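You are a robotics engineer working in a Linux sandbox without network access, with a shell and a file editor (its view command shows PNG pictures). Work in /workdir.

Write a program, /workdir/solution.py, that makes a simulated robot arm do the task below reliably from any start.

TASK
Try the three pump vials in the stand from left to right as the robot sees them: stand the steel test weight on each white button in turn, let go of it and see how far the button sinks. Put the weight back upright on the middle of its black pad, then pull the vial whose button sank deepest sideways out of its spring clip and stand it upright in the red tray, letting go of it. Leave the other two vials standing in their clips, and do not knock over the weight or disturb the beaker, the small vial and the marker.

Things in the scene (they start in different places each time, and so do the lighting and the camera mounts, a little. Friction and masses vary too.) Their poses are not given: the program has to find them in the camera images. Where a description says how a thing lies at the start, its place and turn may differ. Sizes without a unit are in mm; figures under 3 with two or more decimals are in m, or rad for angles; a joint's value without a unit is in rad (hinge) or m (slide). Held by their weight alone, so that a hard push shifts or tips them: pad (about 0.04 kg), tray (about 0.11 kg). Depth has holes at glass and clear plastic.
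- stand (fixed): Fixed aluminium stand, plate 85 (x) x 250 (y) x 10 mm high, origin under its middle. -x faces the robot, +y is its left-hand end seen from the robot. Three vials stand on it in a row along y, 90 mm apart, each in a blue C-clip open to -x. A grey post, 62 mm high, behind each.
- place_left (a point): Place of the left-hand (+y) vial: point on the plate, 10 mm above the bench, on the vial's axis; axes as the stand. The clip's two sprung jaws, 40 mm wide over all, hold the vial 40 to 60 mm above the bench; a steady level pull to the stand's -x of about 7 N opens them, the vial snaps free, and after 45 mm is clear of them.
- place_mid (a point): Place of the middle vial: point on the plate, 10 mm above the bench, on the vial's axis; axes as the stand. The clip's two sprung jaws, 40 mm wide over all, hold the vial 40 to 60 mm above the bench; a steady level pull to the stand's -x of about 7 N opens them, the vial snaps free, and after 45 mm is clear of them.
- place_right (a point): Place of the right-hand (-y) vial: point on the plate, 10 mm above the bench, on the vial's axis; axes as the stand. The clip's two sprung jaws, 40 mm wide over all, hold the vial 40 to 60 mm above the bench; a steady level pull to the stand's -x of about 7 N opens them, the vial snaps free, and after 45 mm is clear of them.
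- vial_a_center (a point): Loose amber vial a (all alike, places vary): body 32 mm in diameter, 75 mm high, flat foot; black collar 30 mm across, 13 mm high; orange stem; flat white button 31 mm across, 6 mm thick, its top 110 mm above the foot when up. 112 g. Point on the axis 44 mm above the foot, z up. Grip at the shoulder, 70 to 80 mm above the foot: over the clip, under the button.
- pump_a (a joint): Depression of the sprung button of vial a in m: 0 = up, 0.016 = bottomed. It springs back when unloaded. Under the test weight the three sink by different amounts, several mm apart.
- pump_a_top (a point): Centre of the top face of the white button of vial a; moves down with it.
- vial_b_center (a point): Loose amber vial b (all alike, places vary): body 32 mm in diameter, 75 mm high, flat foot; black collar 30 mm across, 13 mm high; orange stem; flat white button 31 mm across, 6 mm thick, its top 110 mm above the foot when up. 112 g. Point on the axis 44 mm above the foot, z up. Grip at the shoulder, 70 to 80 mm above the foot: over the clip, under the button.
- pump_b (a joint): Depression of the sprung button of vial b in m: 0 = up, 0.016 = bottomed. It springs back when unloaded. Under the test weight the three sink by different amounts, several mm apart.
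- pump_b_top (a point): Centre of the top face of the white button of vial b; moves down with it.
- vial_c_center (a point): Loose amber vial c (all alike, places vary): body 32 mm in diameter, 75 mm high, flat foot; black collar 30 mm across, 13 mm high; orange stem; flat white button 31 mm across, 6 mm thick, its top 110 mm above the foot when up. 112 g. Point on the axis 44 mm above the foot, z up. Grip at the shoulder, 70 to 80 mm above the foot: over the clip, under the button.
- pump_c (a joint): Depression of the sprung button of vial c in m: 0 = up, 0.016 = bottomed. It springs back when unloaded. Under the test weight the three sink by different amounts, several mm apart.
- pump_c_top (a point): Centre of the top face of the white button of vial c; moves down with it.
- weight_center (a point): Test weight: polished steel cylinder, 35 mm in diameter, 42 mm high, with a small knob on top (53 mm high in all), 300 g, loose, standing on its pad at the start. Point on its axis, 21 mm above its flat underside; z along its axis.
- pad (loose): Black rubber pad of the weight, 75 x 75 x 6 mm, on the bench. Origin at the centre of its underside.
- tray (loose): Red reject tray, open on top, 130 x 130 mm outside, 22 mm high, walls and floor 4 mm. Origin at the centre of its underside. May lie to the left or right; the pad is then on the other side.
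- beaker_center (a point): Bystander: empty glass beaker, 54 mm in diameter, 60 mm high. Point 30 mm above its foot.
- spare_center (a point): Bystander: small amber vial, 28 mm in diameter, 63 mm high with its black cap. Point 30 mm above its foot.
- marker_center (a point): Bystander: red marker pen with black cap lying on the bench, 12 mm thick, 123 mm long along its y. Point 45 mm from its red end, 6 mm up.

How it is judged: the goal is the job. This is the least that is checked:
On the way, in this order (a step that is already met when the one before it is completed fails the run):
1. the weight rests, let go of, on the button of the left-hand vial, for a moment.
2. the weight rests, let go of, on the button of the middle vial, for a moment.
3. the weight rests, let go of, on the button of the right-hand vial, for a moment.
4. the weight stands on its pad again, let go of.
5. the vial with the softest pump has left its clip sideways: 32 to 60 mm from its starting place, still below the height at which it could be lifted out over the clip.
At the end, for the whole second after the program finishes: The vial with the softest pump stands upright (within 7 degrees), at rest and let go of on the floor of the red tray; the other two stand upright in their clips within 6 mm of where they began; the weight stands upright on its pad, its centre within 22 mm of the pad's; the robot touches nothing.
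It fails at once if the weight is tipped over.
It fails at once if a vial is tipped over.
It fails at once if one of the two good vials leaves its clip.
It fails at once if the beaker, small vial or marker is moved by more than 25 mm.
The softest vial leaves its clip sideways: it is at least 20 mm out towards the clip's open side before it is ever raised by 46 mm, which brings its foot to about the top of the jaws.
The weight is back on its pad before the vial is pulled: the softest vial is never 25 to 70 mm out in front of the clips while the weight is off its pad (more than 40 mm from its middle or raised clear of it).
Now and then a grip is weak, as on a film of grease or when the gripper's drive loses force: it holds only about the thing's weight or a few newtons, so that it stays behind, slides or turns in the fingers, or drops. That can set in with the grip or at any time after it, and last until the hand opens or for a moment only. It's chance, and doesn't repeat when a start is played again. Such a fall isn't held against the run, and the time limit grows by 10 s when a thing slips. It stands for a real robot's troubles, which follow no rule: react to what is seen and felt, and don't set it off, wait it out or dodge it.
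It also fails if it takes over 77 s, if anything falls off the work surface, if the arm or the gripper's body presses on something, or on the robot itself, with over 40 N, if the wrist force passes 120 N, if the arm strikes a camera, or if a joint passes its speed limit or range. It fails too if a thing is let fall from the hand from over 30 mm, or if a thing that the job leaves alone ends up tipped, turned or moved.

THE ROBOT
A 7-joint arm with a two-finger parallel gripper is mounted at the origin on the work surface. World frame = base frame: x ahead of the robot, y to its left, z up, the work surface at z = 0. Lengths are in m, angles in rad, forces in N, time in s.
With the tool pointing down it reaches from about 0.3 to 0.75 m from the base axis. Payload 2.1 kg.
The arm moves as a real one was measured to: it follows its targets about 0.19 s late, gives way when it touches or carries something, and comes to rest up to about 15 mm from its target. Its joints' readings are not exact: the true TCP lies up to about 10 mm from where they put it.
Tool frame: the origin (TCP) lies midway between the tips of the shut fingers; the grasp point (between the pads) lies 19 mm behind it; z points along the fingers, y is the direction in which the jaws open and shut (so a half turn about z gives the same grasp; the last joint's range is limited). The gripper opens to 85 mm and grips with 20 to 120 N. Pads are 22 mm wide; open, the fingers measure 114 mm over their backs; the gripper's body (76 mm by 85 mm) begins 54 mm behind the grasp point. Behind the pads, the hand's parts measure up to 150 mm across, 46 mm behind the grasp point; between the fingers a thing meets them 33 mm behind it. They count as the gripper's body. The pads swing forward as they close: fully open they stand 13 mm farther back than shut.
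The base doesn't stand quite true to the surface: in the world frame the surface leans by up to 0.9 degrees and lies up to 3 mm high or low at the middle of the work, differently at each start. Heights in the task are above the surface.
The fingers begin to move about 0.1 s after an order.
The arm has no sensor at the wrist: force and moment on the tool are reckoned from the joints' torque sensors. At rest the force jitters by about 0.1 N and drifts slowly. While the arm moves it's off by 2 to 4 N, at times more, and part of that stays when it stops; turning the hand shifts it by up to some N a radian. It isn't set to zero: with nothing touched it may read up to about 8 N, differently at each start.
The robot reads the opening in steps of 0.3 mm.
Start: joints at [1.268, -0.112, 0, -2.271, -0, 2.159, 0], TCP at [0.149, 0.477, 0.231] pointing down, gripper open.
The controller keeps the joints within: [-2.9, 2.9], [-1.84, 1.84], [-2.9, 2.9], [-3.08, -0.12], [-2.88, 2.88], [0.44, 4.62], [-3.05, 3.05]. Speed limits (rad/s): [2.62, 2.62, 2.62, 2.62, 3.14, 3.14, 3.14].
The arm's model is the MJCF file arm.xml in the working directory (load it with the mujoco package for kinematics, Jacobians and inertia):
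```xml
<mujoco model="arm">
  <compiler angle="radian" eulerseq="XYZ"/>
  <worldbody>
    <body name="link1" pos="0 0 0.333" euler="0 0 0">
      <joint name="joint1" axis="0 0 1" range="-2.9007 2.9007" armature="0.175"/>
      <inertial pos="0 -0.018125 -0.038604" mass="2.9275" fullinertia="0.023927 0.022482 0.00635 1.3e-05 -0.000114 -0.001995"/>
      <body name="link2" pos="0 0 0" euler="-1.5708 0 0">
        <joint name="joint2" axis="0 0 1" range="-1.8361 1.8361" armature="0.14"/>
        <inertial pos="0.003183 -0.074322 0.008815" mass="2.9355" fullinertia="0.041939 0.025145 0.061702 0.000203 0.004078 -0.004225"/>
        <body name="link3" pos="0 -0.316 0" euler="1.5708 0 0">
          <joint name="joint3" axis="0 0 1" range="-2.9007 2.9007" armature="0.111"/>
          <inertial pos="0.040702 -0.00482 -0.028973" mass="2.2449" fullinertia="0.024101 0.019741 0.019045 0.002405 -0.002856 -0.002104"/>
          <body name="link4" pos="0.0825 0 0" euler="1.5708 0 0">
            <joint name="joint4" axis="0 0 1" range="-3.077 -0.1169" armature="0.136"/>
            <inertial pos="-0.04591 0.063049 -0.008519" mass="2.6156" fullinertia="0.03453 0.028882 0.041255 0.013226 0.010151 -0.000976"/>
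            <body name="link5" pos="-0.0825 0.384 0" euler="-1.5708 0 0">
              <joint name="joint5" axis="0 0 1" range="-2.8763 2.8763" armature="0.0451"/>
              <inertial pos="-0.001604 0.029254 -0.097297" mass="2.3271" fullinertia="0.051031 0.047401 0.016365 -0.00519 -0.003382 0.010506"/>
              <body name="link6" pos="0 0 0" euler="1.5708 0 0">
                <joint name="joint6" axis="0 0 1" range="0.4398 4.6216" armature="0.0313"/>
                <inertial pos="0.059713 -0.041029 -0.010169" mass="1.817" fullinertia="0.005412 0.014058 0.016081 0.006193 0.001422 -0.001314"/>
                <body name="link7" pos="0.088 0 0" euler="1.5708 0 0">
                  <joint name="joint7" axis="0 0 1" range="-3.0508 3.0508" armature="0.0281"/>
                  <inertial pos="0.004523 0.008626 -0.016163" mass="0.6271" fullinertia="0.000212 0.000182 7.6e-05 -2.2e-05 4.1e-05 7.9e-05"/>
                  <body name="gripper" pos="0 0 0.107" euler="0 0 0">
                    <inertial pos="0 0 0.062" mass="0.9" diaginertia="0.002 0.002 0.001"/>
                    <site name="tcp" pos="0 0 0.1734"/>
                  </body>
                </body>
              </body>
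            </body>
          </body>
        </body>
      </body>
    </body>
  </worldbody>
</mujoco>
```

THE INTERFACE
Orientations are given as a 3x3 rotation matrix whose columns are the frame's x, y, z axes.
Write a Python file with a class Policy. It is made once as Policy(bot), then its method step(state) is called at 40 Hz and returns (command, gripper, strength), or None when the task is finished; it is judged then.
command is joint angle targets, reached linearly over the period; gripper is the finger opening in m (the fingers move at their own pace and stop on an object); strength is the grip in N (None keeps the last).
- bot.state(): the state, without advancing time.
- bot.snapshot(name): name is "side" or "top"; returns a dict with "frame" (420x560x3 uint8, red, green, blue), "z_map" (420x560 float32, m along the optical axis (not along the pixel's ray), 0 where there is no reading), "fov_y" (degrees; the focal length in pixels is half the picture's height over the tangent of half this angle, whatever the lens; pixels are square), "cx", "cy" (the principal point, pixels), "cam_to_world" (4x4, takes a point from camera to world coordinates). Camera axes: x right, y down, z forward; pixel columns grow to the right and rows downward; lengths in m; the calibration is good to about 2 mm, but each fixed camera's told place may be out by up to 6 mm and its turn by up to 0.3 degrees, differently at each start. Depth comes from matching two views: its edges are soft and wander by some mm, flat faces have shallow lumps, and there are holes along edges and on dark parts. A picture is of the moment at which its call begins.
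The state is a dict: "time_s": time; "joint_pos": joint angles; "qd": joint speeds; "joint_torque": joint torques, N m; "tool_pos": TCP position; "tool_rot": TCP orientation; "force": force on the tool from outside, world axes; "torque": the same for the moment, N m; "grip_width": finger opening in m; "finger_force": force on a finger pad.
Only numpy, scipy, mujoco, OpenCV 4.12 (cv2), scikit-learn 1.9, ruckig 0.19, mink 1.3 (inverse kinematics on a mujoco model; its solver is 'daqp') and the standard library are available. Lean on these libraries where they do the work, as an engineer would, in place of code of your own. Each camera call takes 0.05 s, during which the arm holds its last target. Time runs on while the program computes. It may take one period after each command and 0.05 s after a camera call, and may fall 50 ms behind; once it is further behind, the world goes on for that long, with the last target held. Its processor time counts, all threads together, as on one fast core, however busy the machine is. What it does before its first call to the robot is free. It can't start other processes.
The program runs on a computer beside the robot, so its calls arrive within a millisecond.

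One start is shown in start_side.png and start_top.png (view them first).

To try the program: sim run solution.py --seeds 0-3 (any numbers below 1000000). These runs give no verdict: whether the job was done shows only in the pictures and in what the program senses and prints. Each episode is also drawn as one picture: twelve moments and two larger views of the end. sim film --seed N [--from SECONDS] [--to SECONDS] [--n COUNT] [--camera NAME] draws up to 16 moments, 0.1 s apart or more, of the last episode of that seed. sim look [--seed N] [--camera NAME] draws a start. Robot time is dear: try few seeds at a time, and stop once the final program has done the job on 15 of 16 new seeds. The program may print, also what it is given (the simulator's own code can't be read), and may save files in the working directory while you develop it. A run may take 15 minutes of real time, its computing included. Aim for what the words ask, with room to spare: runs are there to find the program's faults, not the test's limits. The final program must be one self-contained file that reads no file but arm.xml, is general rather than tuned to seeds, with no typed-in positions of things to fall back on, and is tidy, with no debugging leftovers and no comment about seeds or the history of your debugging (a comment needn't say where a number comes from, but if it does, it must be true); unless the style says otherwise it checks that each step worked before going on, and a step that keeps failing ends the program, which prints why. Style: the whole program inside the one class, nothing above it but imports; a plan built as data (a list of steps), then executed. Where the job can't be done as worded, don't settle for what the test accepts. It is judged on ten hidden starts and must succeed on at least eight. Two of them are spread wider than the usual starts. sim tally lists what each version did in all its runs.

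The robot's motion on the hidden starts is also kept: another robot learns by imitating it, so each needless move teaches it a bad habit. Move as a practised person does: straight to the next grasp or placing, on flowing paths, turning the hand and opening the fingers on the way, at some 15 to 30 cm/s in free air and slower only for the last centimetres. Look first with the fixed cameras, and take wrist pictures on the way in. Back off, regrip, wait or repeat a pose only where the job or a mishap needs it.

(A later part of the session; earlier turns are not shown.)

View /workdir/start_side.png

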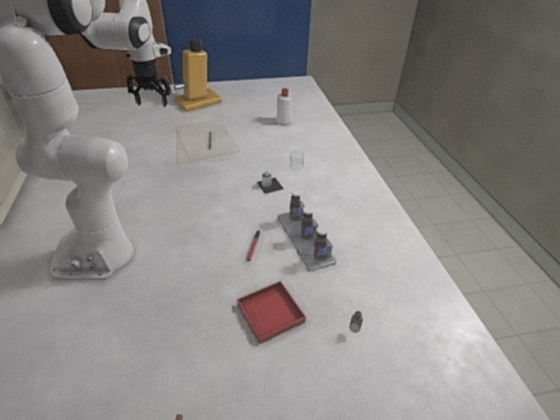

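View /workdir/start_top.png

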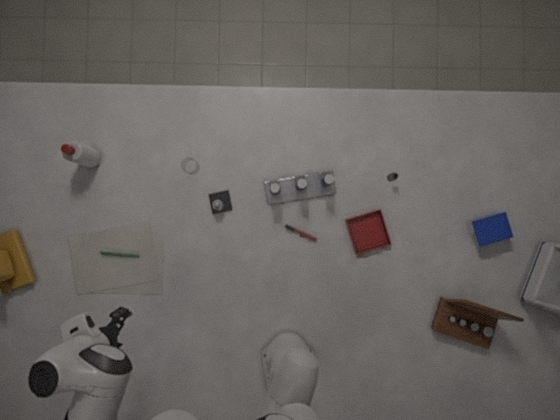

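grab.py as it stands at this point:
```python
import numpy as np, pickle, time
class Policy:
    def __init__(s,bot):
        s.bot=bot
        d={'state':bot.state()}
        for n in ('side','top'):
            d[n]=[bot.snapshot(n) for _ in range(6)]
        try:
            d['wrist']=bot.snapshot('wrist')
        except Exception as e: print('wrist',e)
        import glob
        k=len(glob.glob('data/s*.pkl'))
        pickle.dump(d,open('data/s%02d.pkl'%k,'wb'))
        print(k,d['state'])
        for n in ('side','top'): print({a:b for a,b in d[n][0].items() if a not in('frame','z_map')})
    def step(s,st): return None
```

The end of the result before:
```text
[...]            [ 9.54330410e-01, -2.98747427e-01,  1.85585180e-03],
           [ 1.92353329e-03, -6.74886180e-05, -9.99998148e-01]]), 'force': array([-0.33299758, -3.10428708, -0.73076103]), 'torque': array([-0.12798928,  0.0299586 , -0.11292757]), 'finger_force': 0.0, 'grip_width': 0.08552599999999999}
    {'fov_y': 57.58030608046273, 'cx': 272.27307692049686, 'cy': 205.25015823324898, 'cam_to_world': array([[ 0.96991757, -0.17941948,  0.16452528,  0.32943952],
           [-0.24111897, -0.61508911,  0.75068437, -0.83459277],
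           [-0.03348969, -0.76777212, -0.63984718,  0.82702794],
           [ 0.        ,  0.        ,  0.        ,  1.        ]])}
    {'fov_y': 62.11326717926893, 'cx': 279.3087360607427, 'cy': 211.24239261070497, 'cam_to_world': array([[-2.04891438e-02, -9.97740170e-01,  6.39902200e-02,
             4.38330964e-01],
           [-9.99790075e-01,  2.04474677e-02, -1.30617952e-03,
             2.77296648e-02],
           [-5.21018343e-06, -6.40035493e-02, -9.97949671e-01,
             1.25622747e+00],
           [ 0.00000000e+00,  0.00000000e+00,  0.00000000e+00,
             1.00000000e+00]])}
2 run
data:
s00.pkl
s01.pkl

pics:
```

```bash
cd /workdir; sim run grab.py --seeds 2-11 | grep -c ran; cat > v.py <<'E'
import pickle,sys,numpy as np,cv2
def cloud(s,z):
    h,w=z.shape;f=h/2/np.tan(np.radians(s['fov_y'])/2)
    u,v=np.meshgrid(np.arange(w),np.arange(h))
    P=np.stack([(u-s['cx'])/f*z,(v-s['cy'])/f*z,z],-1)
    T=s['cam_to_world'];return P@T[:3,:3].T+T[:3,3]
k=int(sys.argv[1]);d=pickle.load(open('data/s%02d.pkl'%k,'rb'))
rows=[]
for n,(x0,x1,y0,y1) in(('top',(180,410,140,270)),('side',(190,420,150,350))):
    im=np.mean([s['frame'] for s in d[n]],0).astype(np.uint8)
    z=d[n][0]['z_map'];P=cloud(d[n][0],z)
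    h=cv2.applyColorMap(np.clip((P[...,2]+.01)/.13*255,0,255).astype(np.uint8),cv2.COLORMAP_TURBO);h[z==0]=0
    rows.append(np.hstack([cv2.resize(a[y0:y1,x0:x1],None,fx=4,fy=4,interpolation=cv2.INTER_NEAREST if i else cv2.INTER_CUBIC) for i,a in enumerate((im[...,::-1],h))]))
    Z=np.array([s['z_map'] for s in d[n]]);ok=(Z>0).all(0);print(n,np.median(Z.std(0)[ok]))
cv2.imwrite('o.png',np.vstack(rows))
E
python v.py 0; sim look --seed 0; ls pics
```

View /workdir/o.png

```text
10
top 0.0024542897
side 0.0027415259
picture: /workdir/pics/look_1.png
look_1.png
```

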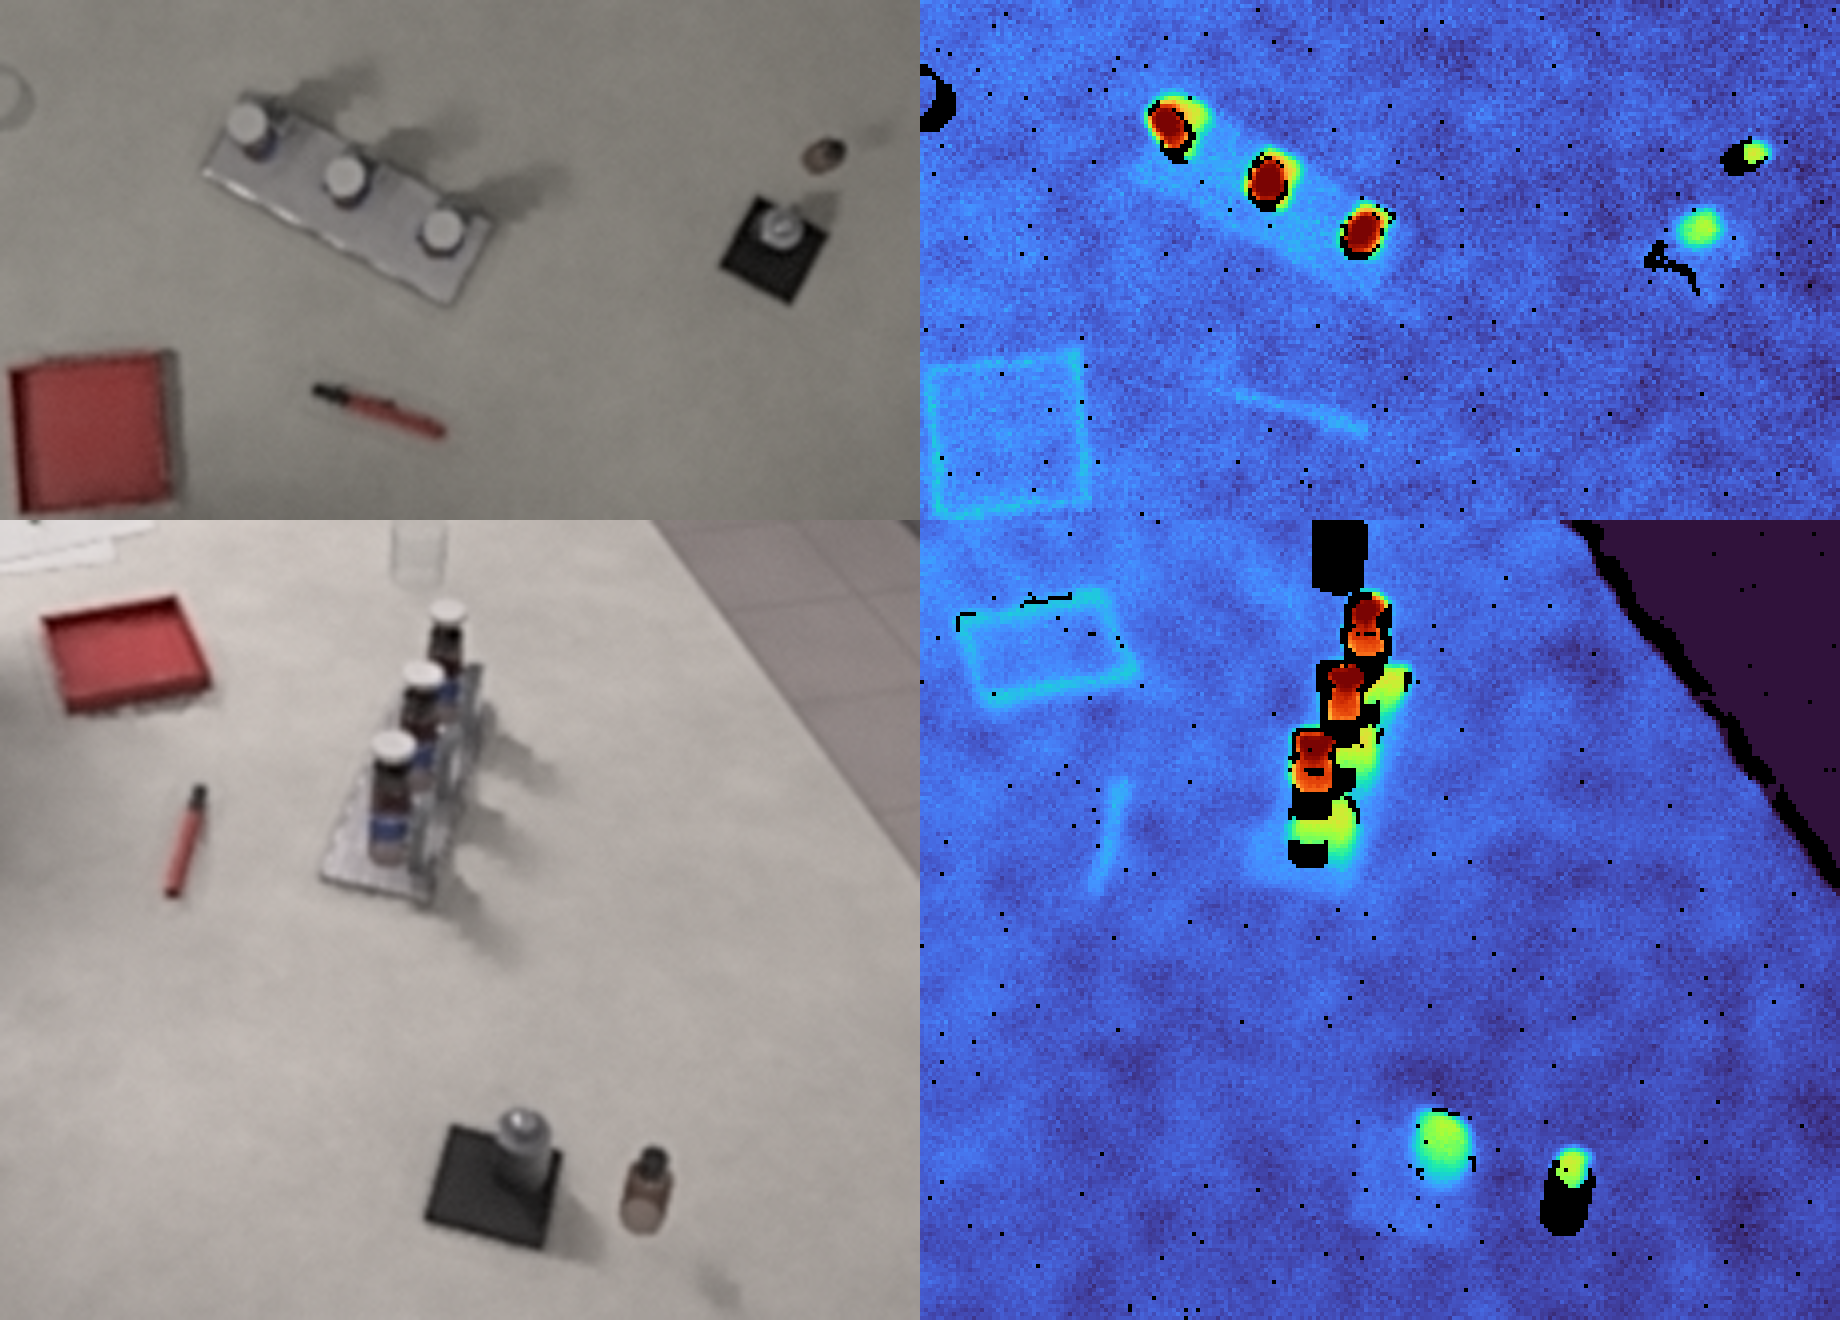

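```bash
cd /workdir; cat > v2.py <<'E'
import pickle,numpy as np,cv2
for n,(x0,x1,y0,y1) in(('top',(130,440,110,310)),('side',(150,460,130,380))):
    ims=[]
    for k in range(12):
        d=pickle.load(open('data/s%02d.pkl'%k,'rb'))
        ims.append(cv2.resize(d[n][0]['frame'][y0:y1,x0:x1,::-1],None,fx=2,fy=2,interpolation=cv2.INTER_CUBIC))
    cv2.imwrite(n+'.png',np.vstack([np.hstack(ims[i:i+3]) for i in range(0,12,3)]))
E
python v2.py
```

View /workdir/top.png

View /workdir/side.png

View /workdir/pics/look_1.png

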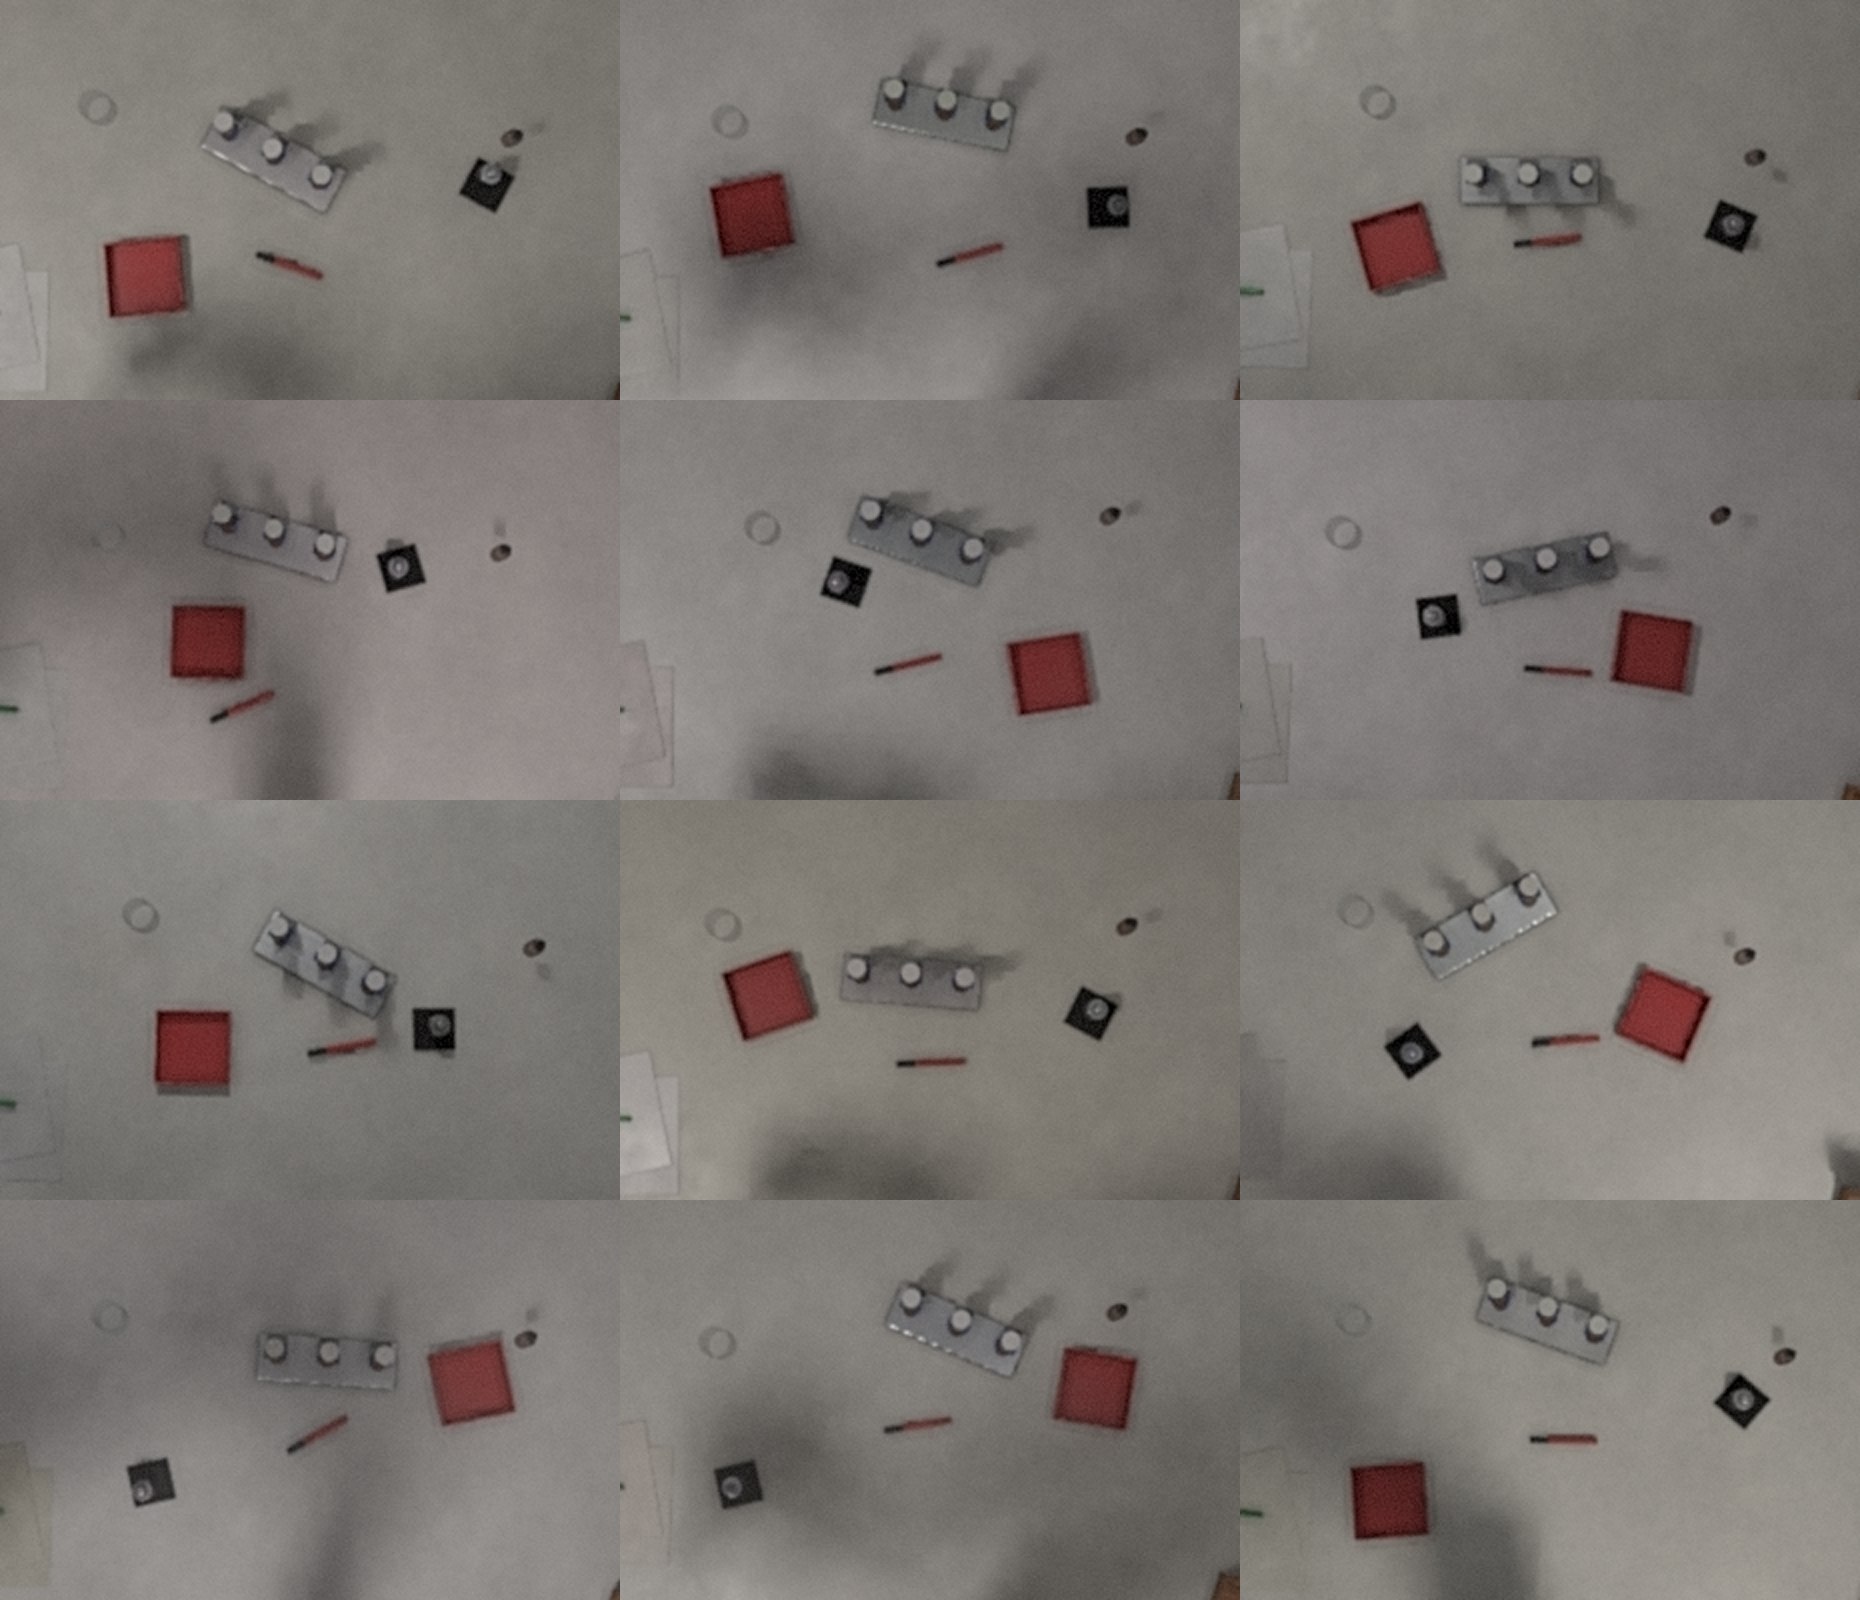

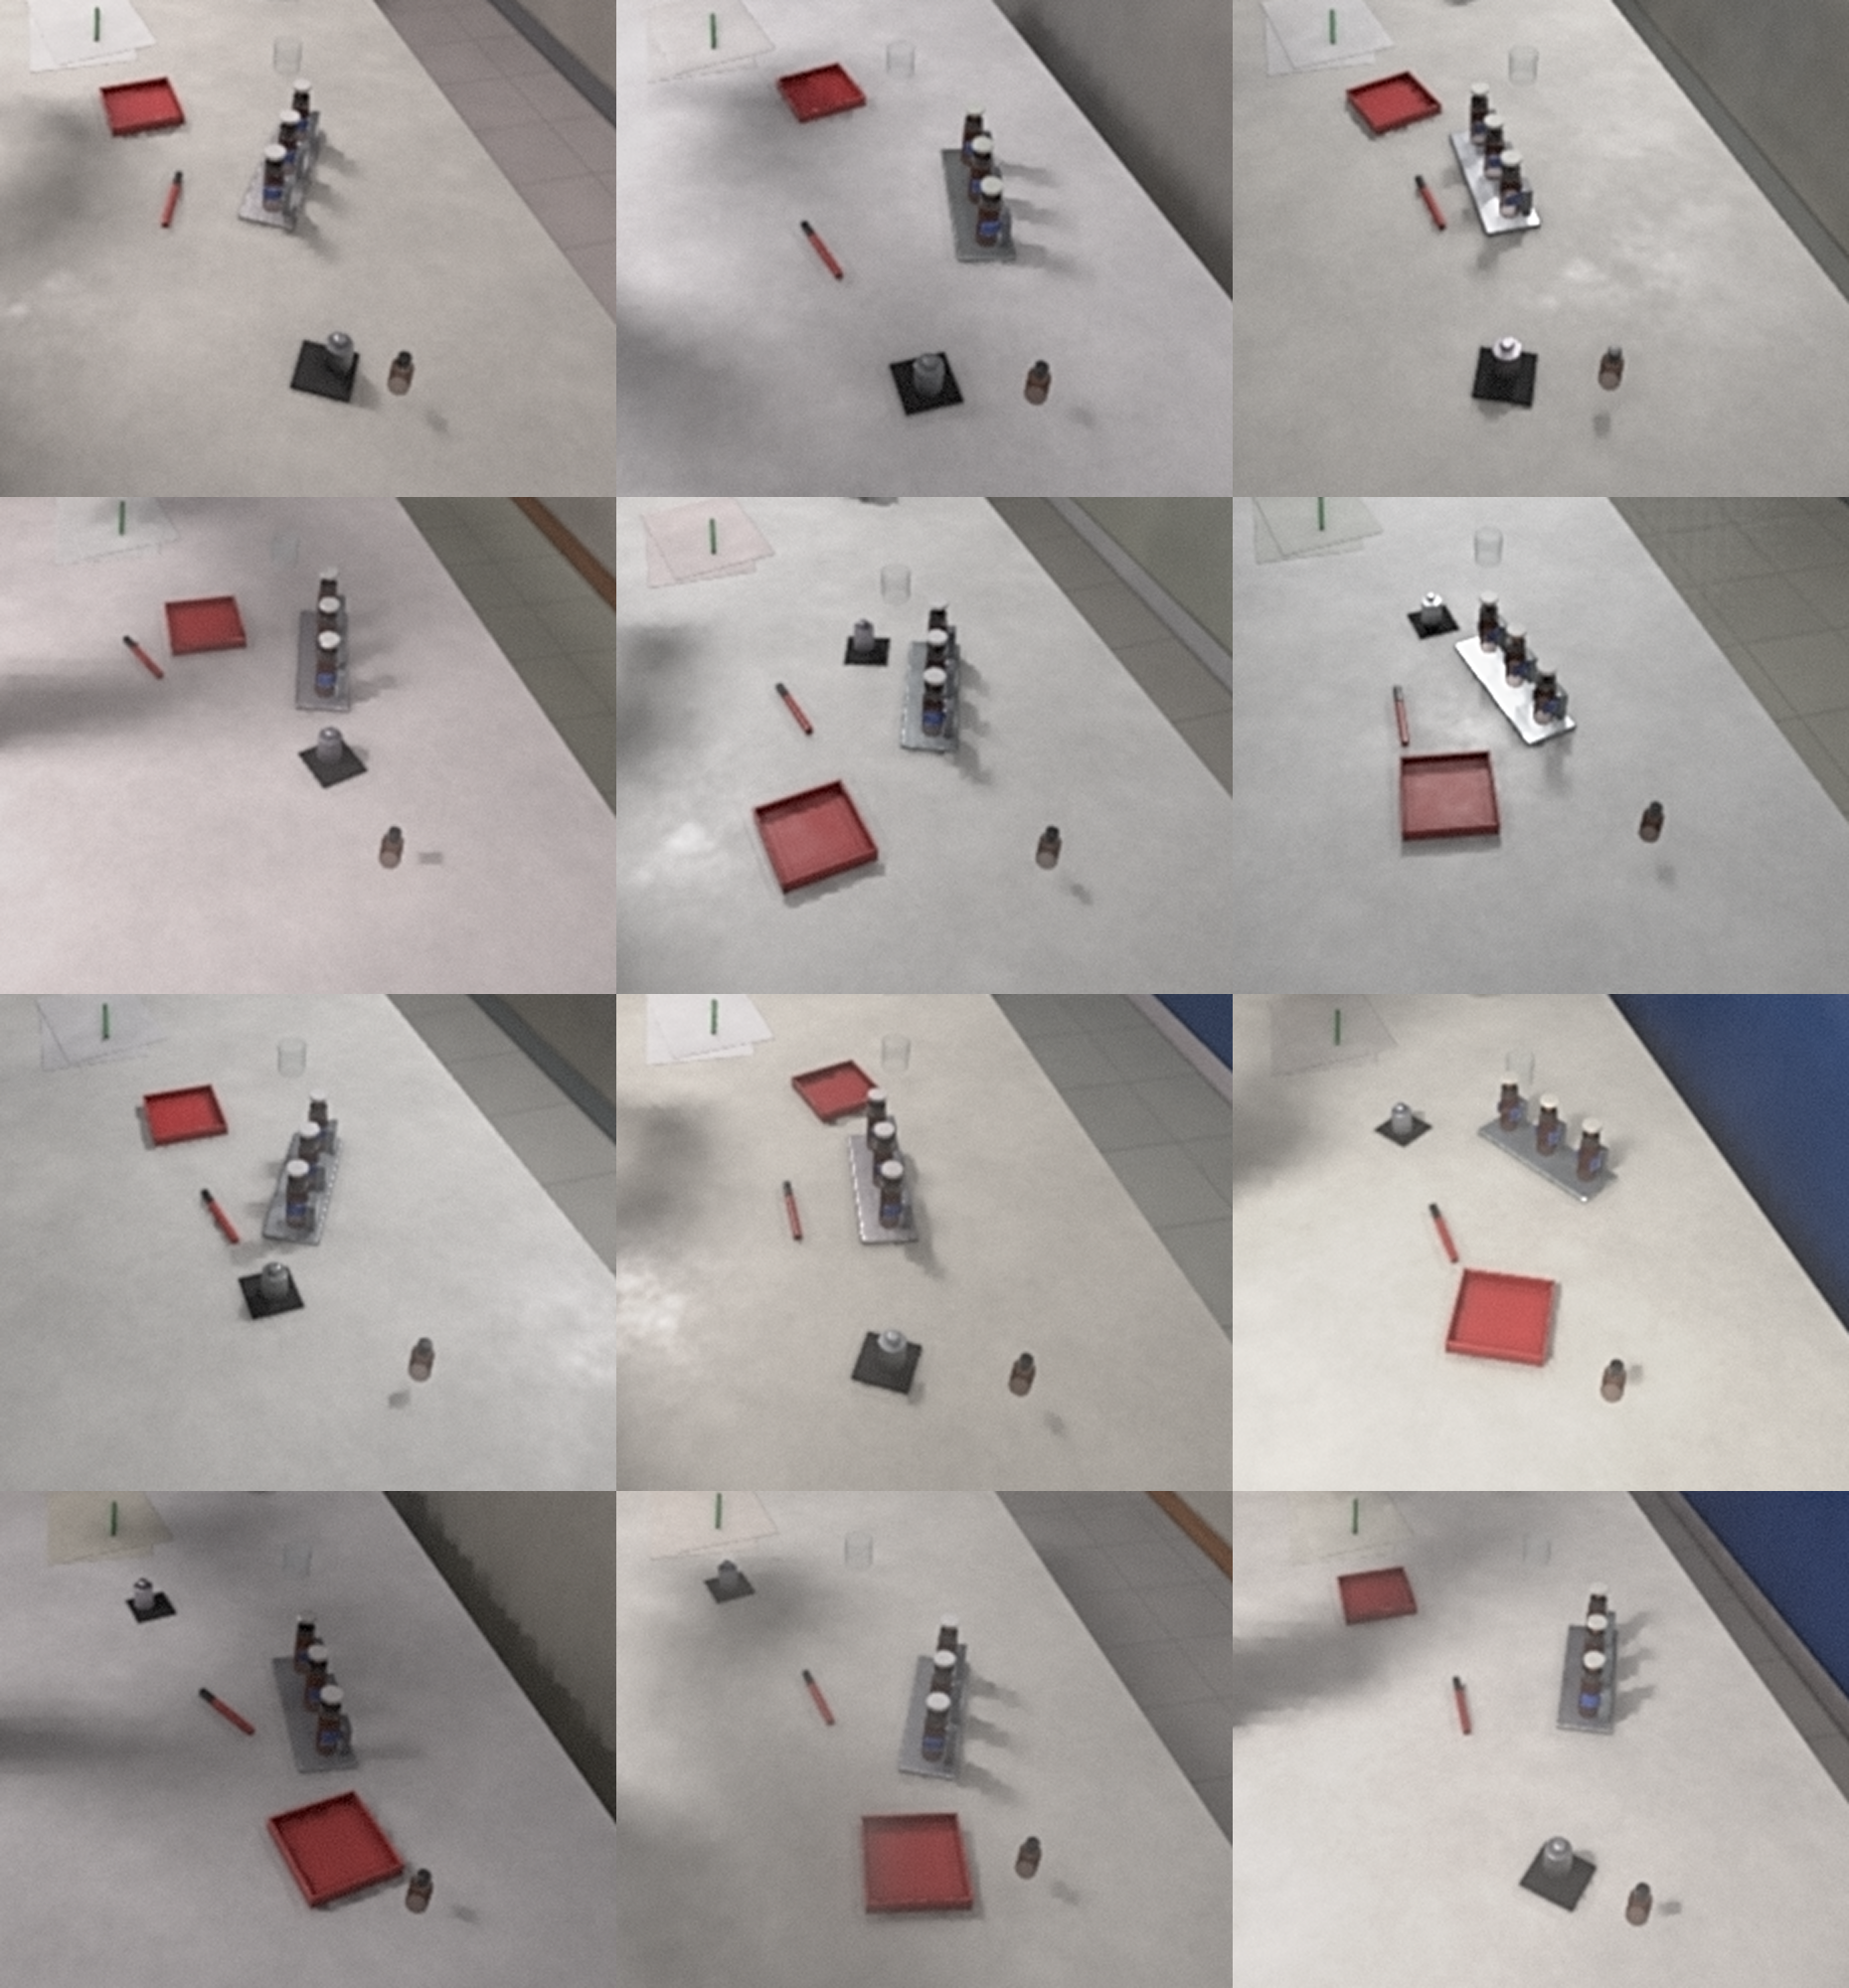

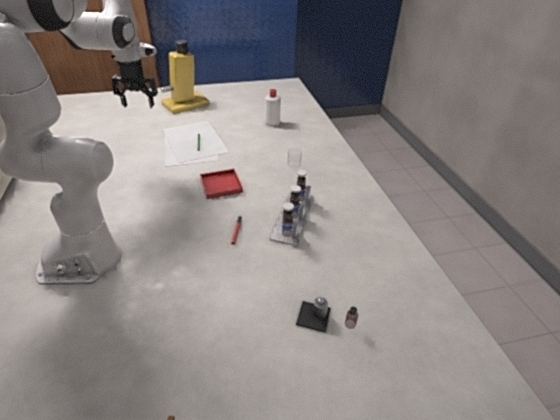

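```bash
cd /workdir; cat > u.py <<'E'
import pickle,sys,numpy as np,cv2
np.set_printoptions(precision=4,suppress=True,linewidth=170)
def cloud(s,z=None):
    z=s['z_map'] if z is None else z
    h,w=z.shape;f=h/2/np.tan(np.radians(s['fov_y'])/2)
    u,v=np.meshgrid(np.arange(w),np.arange(h))
    P=np.stack([(u-s['cx'])/f*z,(v-s['cy'])/f*z,z],-1)
    T=s['cam_to_world'];return P@T[:3,:3].T+T[:3,3]
def proj(s,P):
    T=s['cam_to_world'];f=210/np.tan(np.radians(s['fov_y'])/2)
    c=(P-T[:3,3])@T[:3,:3];return c[...,:2]/c[...,2:]*f+[s['cx'],s['cy']]
def plane(P):
    m=(P[...,0]>.25)&(P[...,0]<.8)&(abs(P[...,1])<.45)&(abs(P[...,2])<.03);Q=P[m];A=np.c_[Q[:,0]-.5,Q[:,1],np.ones(len(Q))];k=np.ones(len(Q),bool)
    for t in(.01,.007,.007,.007):
        c=np.linalg.lstsq(A[k],Q[k,2],rcond=None)[0];k=abs(A@c-Q[:,2])<t
    return c
E
cat > v3.py <<'E'
from u import *
rows=[]
for k in range(12):
    d=pickle.load(open('data/s%02d.pkl'%k,'rb'));r=[]
    for n in('top','side'):
        for sl in (slice(0,3),slice(3,6)):
            Z=np.array([s['z_map'] for s in d[n][sl]]);z=Z.sum(0)/np.maximum((Z>0).sum(0),1)
            P=cloud(d[n][0],z);c=plane(P)
            h=P[...,2]-(c[0]*(P[...,0]-.5)+c[1]*P[...,1]+c[2])
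            r.append(cv2.applyColorMap(np.clip((cv2.blur(h,(3,3))+.008)/.016*255,0,255).astype(np.uint8),cv2.COLORMAP_TURBO))
        print(k,n,c*1000,end=' ')
    print()
    if k<3: rows.append(np.hstack(r))
cv2.imwrite('o.png',np.vstack(rows))
E
python v3.py
```

View /workdir/o.png

```text
0 top [-2.0889 10.096   5.6426] 0 side [-5.2971 11.5569  4.9117] 
1 top [-15.4421   3.7957  -4.9678] 1 side [-14.8929  -2.3117  -4.3491] 
2 top [13.544   1.3078  0.0984] 2 side [ 16.2701  -0.3745 -11.3964] 
3 top [-8.8525 -0.6409 -2.1863] 3 side [-12.9448  -0.5368   3.3962] 
4 top [-1.1566 13.9877 -3.9548] 4 side [-1.1731 15.232   5.683 ] 
5 top [ 4.3795 10.6337  2.4902] 5 side [ 6.3673 11.3581  1.5316] 
6 top [ 9.8886 12.6104  0.955 ] 6 side [ 5.1998 12.5149 -1.6994] 
7 top [-8.7696 -5.7385  0.9927] 7 side [-13.0158  -0.9733  -3.8695] 
8 top [-6.2    -3.2889  3.525 ] 8 side [-6.7456 -3.614   1.541 ] 
9 top [-10.0822  -0.1833   5.3382] 9 side [-6.6997  2.1956  2.179 ] 
10 top [-11.7254   9.1463   3.7862] 10 side [-12.7597   8.3874   2.9542] 
11 top [ 2.4195 -5.7836  0.2993] 11 side [ 4.6866 -3.4561  3.1904]
```

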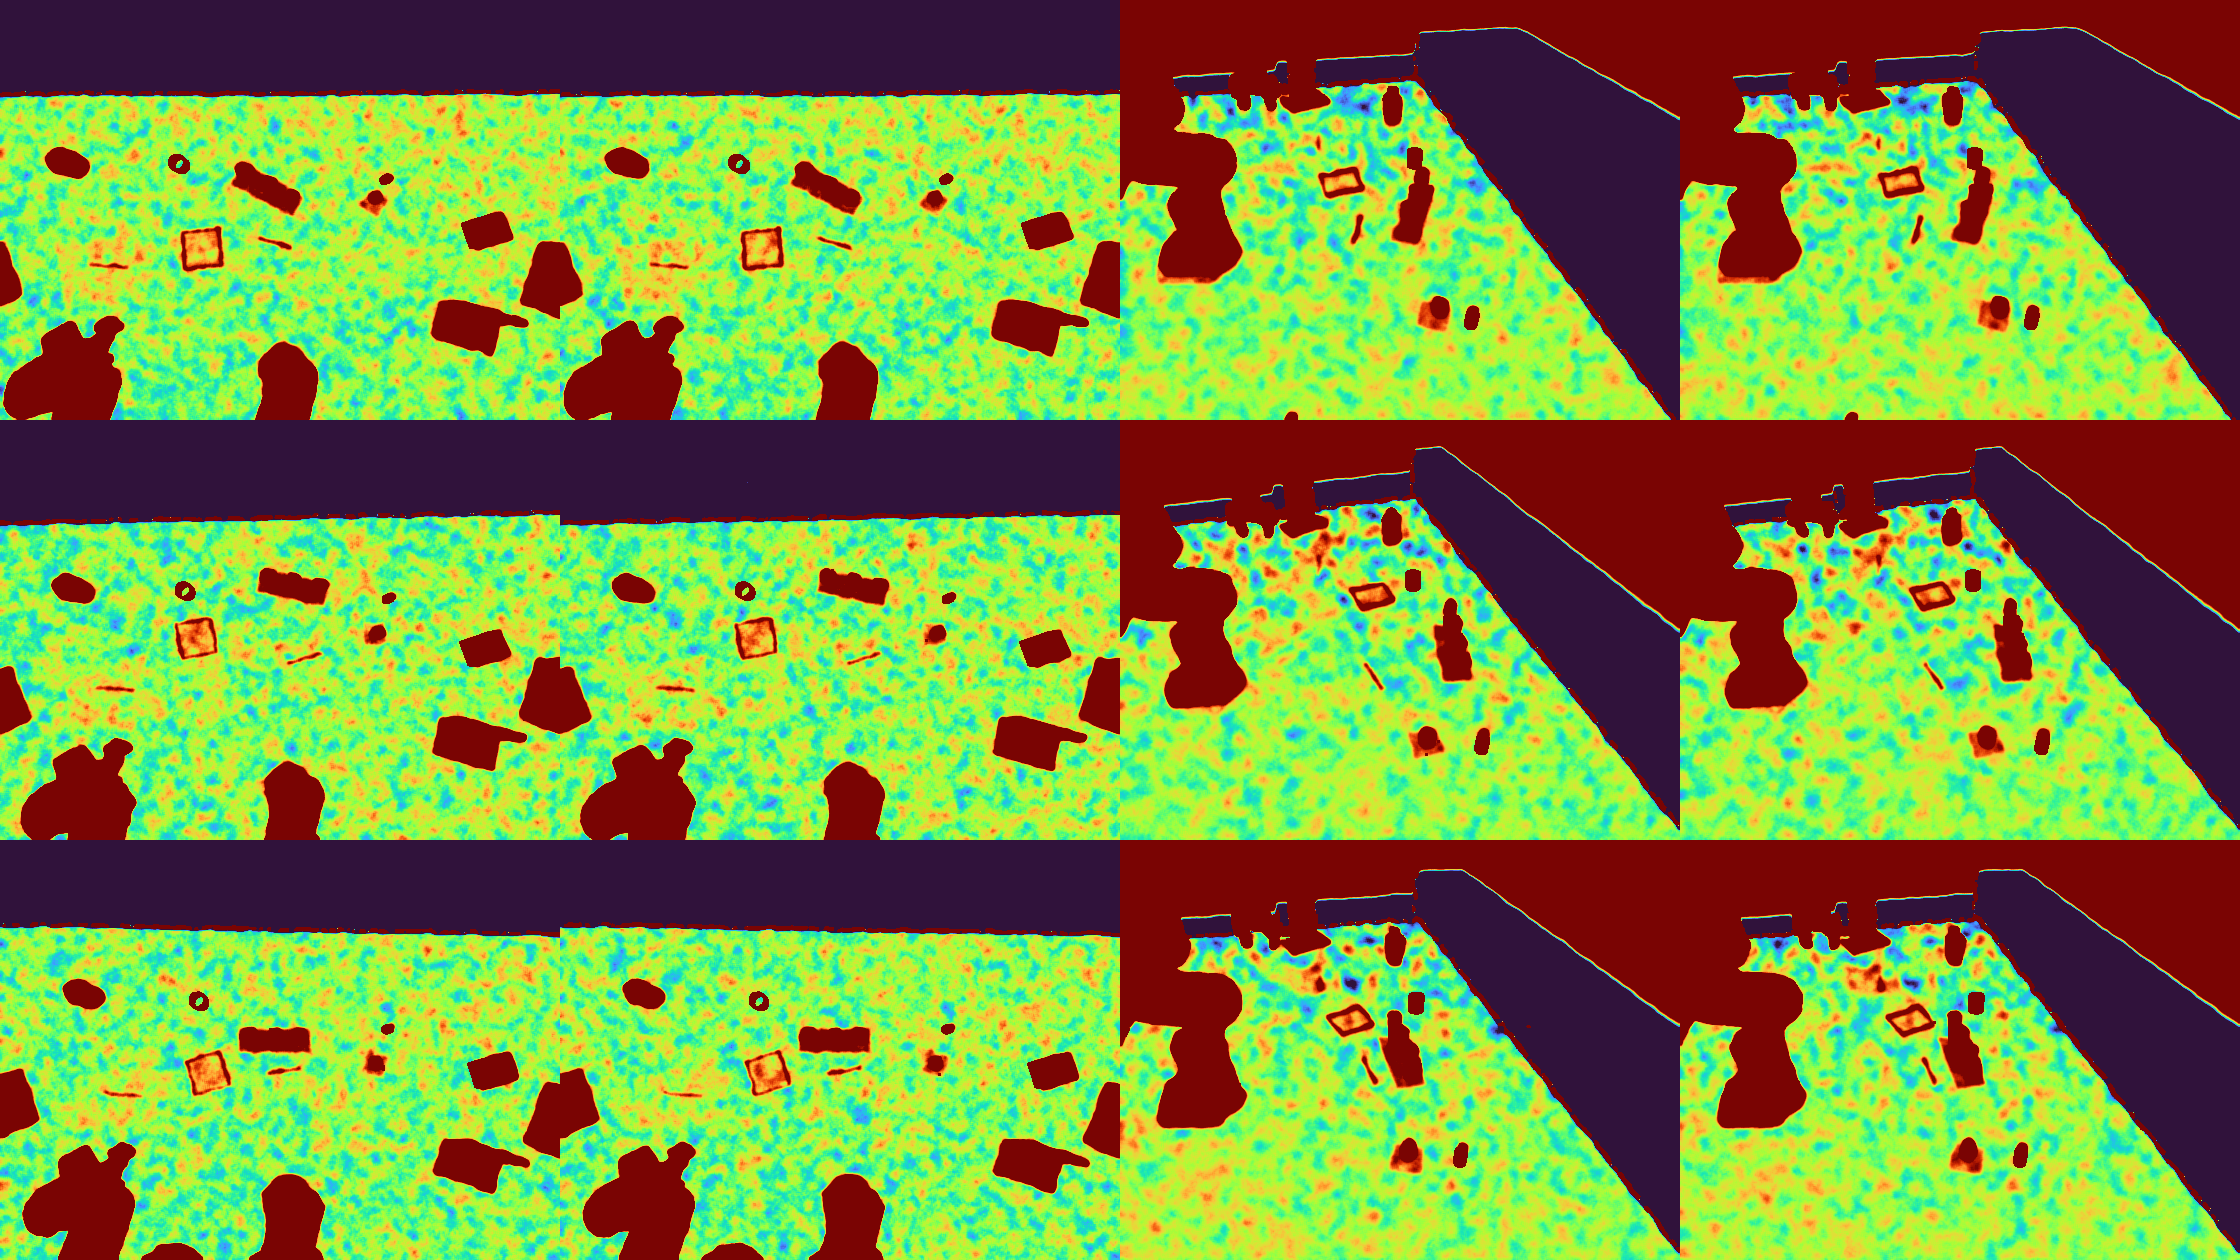

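```bash
cd /workdir; cat > explore.py <<'E'
import numpy as np, pickle, mujoco, mink, glob
class Policy:
    def __init__(s,bot):
        s.bot=bot
        s.m=mujoco.MjModel.from_xml_path('arm.xml');s.c=mink.Configuration(s.m)
        s.t=mink.FrameTask('tcp','site',1.,1.,lm_damping=1e-6);s.p=mink.PostureTask(s.m,[0,0,.02,0,0,0,0]);s.p.set_target(np.zeros(7))
        s.st=bot.state();s.c.update(s.st['joint_pos']);s.log=[];s.sn=[];s.g=s.run();s.w=.085
        s.x=np.r_[s.st['tool_pos'],1.268]
    def ik(s,x):
        c,n=np.cos(x[3]),np.sin(x[3]);R=np.array([[c,n,0],[n,-c,0],[0,0,-1.]])
        s.t.set_target(mink.SE3.from_rotation_and_translation(mink.SO3.from_matrix(R),x[:3]))
        for _ in range(3): s.c.integrate_inplace(mink.solve_ik(s.c,[s.t,s.p],1.,'daqp',1e-8),1.)
        return s.c.q.copy()
    def go(s,x,T,hold=1.):
        a=s.x;x=np.array(x);n=int(T*40)
        for i in range(1,n+1):
            u=i/n;s.x=a+(x-a)*(10*u**3-15*u**4+6*u**5);yield s.ik(s.x)
        for i in range(int(hold*40)): yield s.ik(s.x)
    def snap(s):
        s.sn.append((s.bot.state(),[s.bot.snapshot('side') for _ in range(3)],[s.bot.snapshot('top') for _ in range(2)]))
    def run(s):
        s.snap()
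        for x,w,T in(([.42,.25,.15,1.2],.085,1.8),([.42,.25,.10,1.2],.06,.8),([.42,0,.12,1.25],.06,1.4),([.42,0,.12,1.25],.035,.3),([.42,0,.12,-.3],.06,1.5),([.6,0,.2,1.25],.06,1.5),([.6,0,.18,1.25],.06,.6),([.42,-.3,.12,1.4],.06,2),([.42,-.3,.12,1.4],0,.3)):
            s.w=w;yield from s.go(x,T);s.snap()
    def step(s,st):
        s.st=st
        q=next(s.g,None)
        if q is None:
            pickle.dump((s.log,s.sn),open('data/e%02d.pkl'%len(glob.glob('data/e*.pkl')),'wb'));return None
        s.log.append((st,q,s.x,s.w));return q,s.w,60
E
sim run explore.py --seeds 1,7 || sim run explore.py --seeds 1; python -c "import matplotlib; print('mpl')"
```

```text
seed 1: stopped at 21.70 s: the program stopped with an error, or used up its computing time (21.7 s)
  peaks (forces smoothed over 0.04 s; joint_speed as a share of its limit): {'wrist_N': 1.25, 'joint_speed': 0.59}
  printed:
    Traceback (most recent call last):
      File "/workdir/explore.py", line 29, in step
        pickle.dump((s.log,s.sn),open('data/e%02d.pkl'%len(glob.glob('data/e*.pkl')),'wb'));return None
        ~~~~~~~~~~~^^^^^^^^^^^^^^^^^^^^^^^^^^^^^^^^^^^^^^^^^^^^^^^^^^^^^^^^^^^^^^^^^^^^^^^^
    OSError: [Errno 27] File too large
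seed 7: stopped at 21.70 s: the program stopped with an error, or used up its computing time (21.7 s)
  peaks (forces smoothed over 0.04 s; joint_speed as a share of its limit): {'wrist_N': 1.24, 'joint_speed': 0.59}
  printed:
    Traceback (most recent call last):
      File "/workdir/explore.py", line 29, in step
        pickle.dump((s.log,s.sn),open('data/e%02d.pkl'%len(glob.glob('data/e*.pkl')),'wb'));return None
        ~~~~~~~~~~~^^^^^^^^^^^^^^^^^^^^^^^^^^^^^^^^^^^^^^^^^^^^^^^^^^^^^^^^^^^^^^^^^^^^^^^^
    OSError: [Errno 27] File too large
seed 1 drawn, picture: /workdir/pics/film_14_1.png
seed 7 drawn, picture: /workdir/pics/film_14_7.png
2 run
Traceback (most recent call last):
  File "<string>", line 1, in <module>
    import matplotlib; print('mpl')
    ^^^^^^^^^^^^^^^^^
ModuleNotFoundError: No module named 'matplotlib'
```

```bash
cd /workdir; ls -la data/e*; cat > v4.py <<'E'
from u import *
import io
# salvage what was written before the size limit
class U(pickle._Unpickler): pass
for k in (0,1):
    u=U(open('data/e%02d.pkl'%k,'rb'))
    try: u.load()
    except Exception as e: pass
    log=[v for v in u.memo.values() if isinstance(v,list) and len(v)>300][0]
    sn=[v for v in u.memo.values() if isinstance(v,tuple) and len(v)==3 and isinstance(v[0],dict) and isinstance(v[1],list)]
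    print(len(log),len(sn));pickle.dump((log,sn),open('data/x%d.pkl'%k,'wb'))
E
python v4.py
```

View /workdir/pics/film_14_1.png

```text
-rw-r--r-- 1 agent agent 67108864 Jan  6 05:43 data/e00.pkl
-rw-r--r-- 1 agent agent 67108864 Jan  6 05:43 data/e01.pkl
768 8
768 8
```

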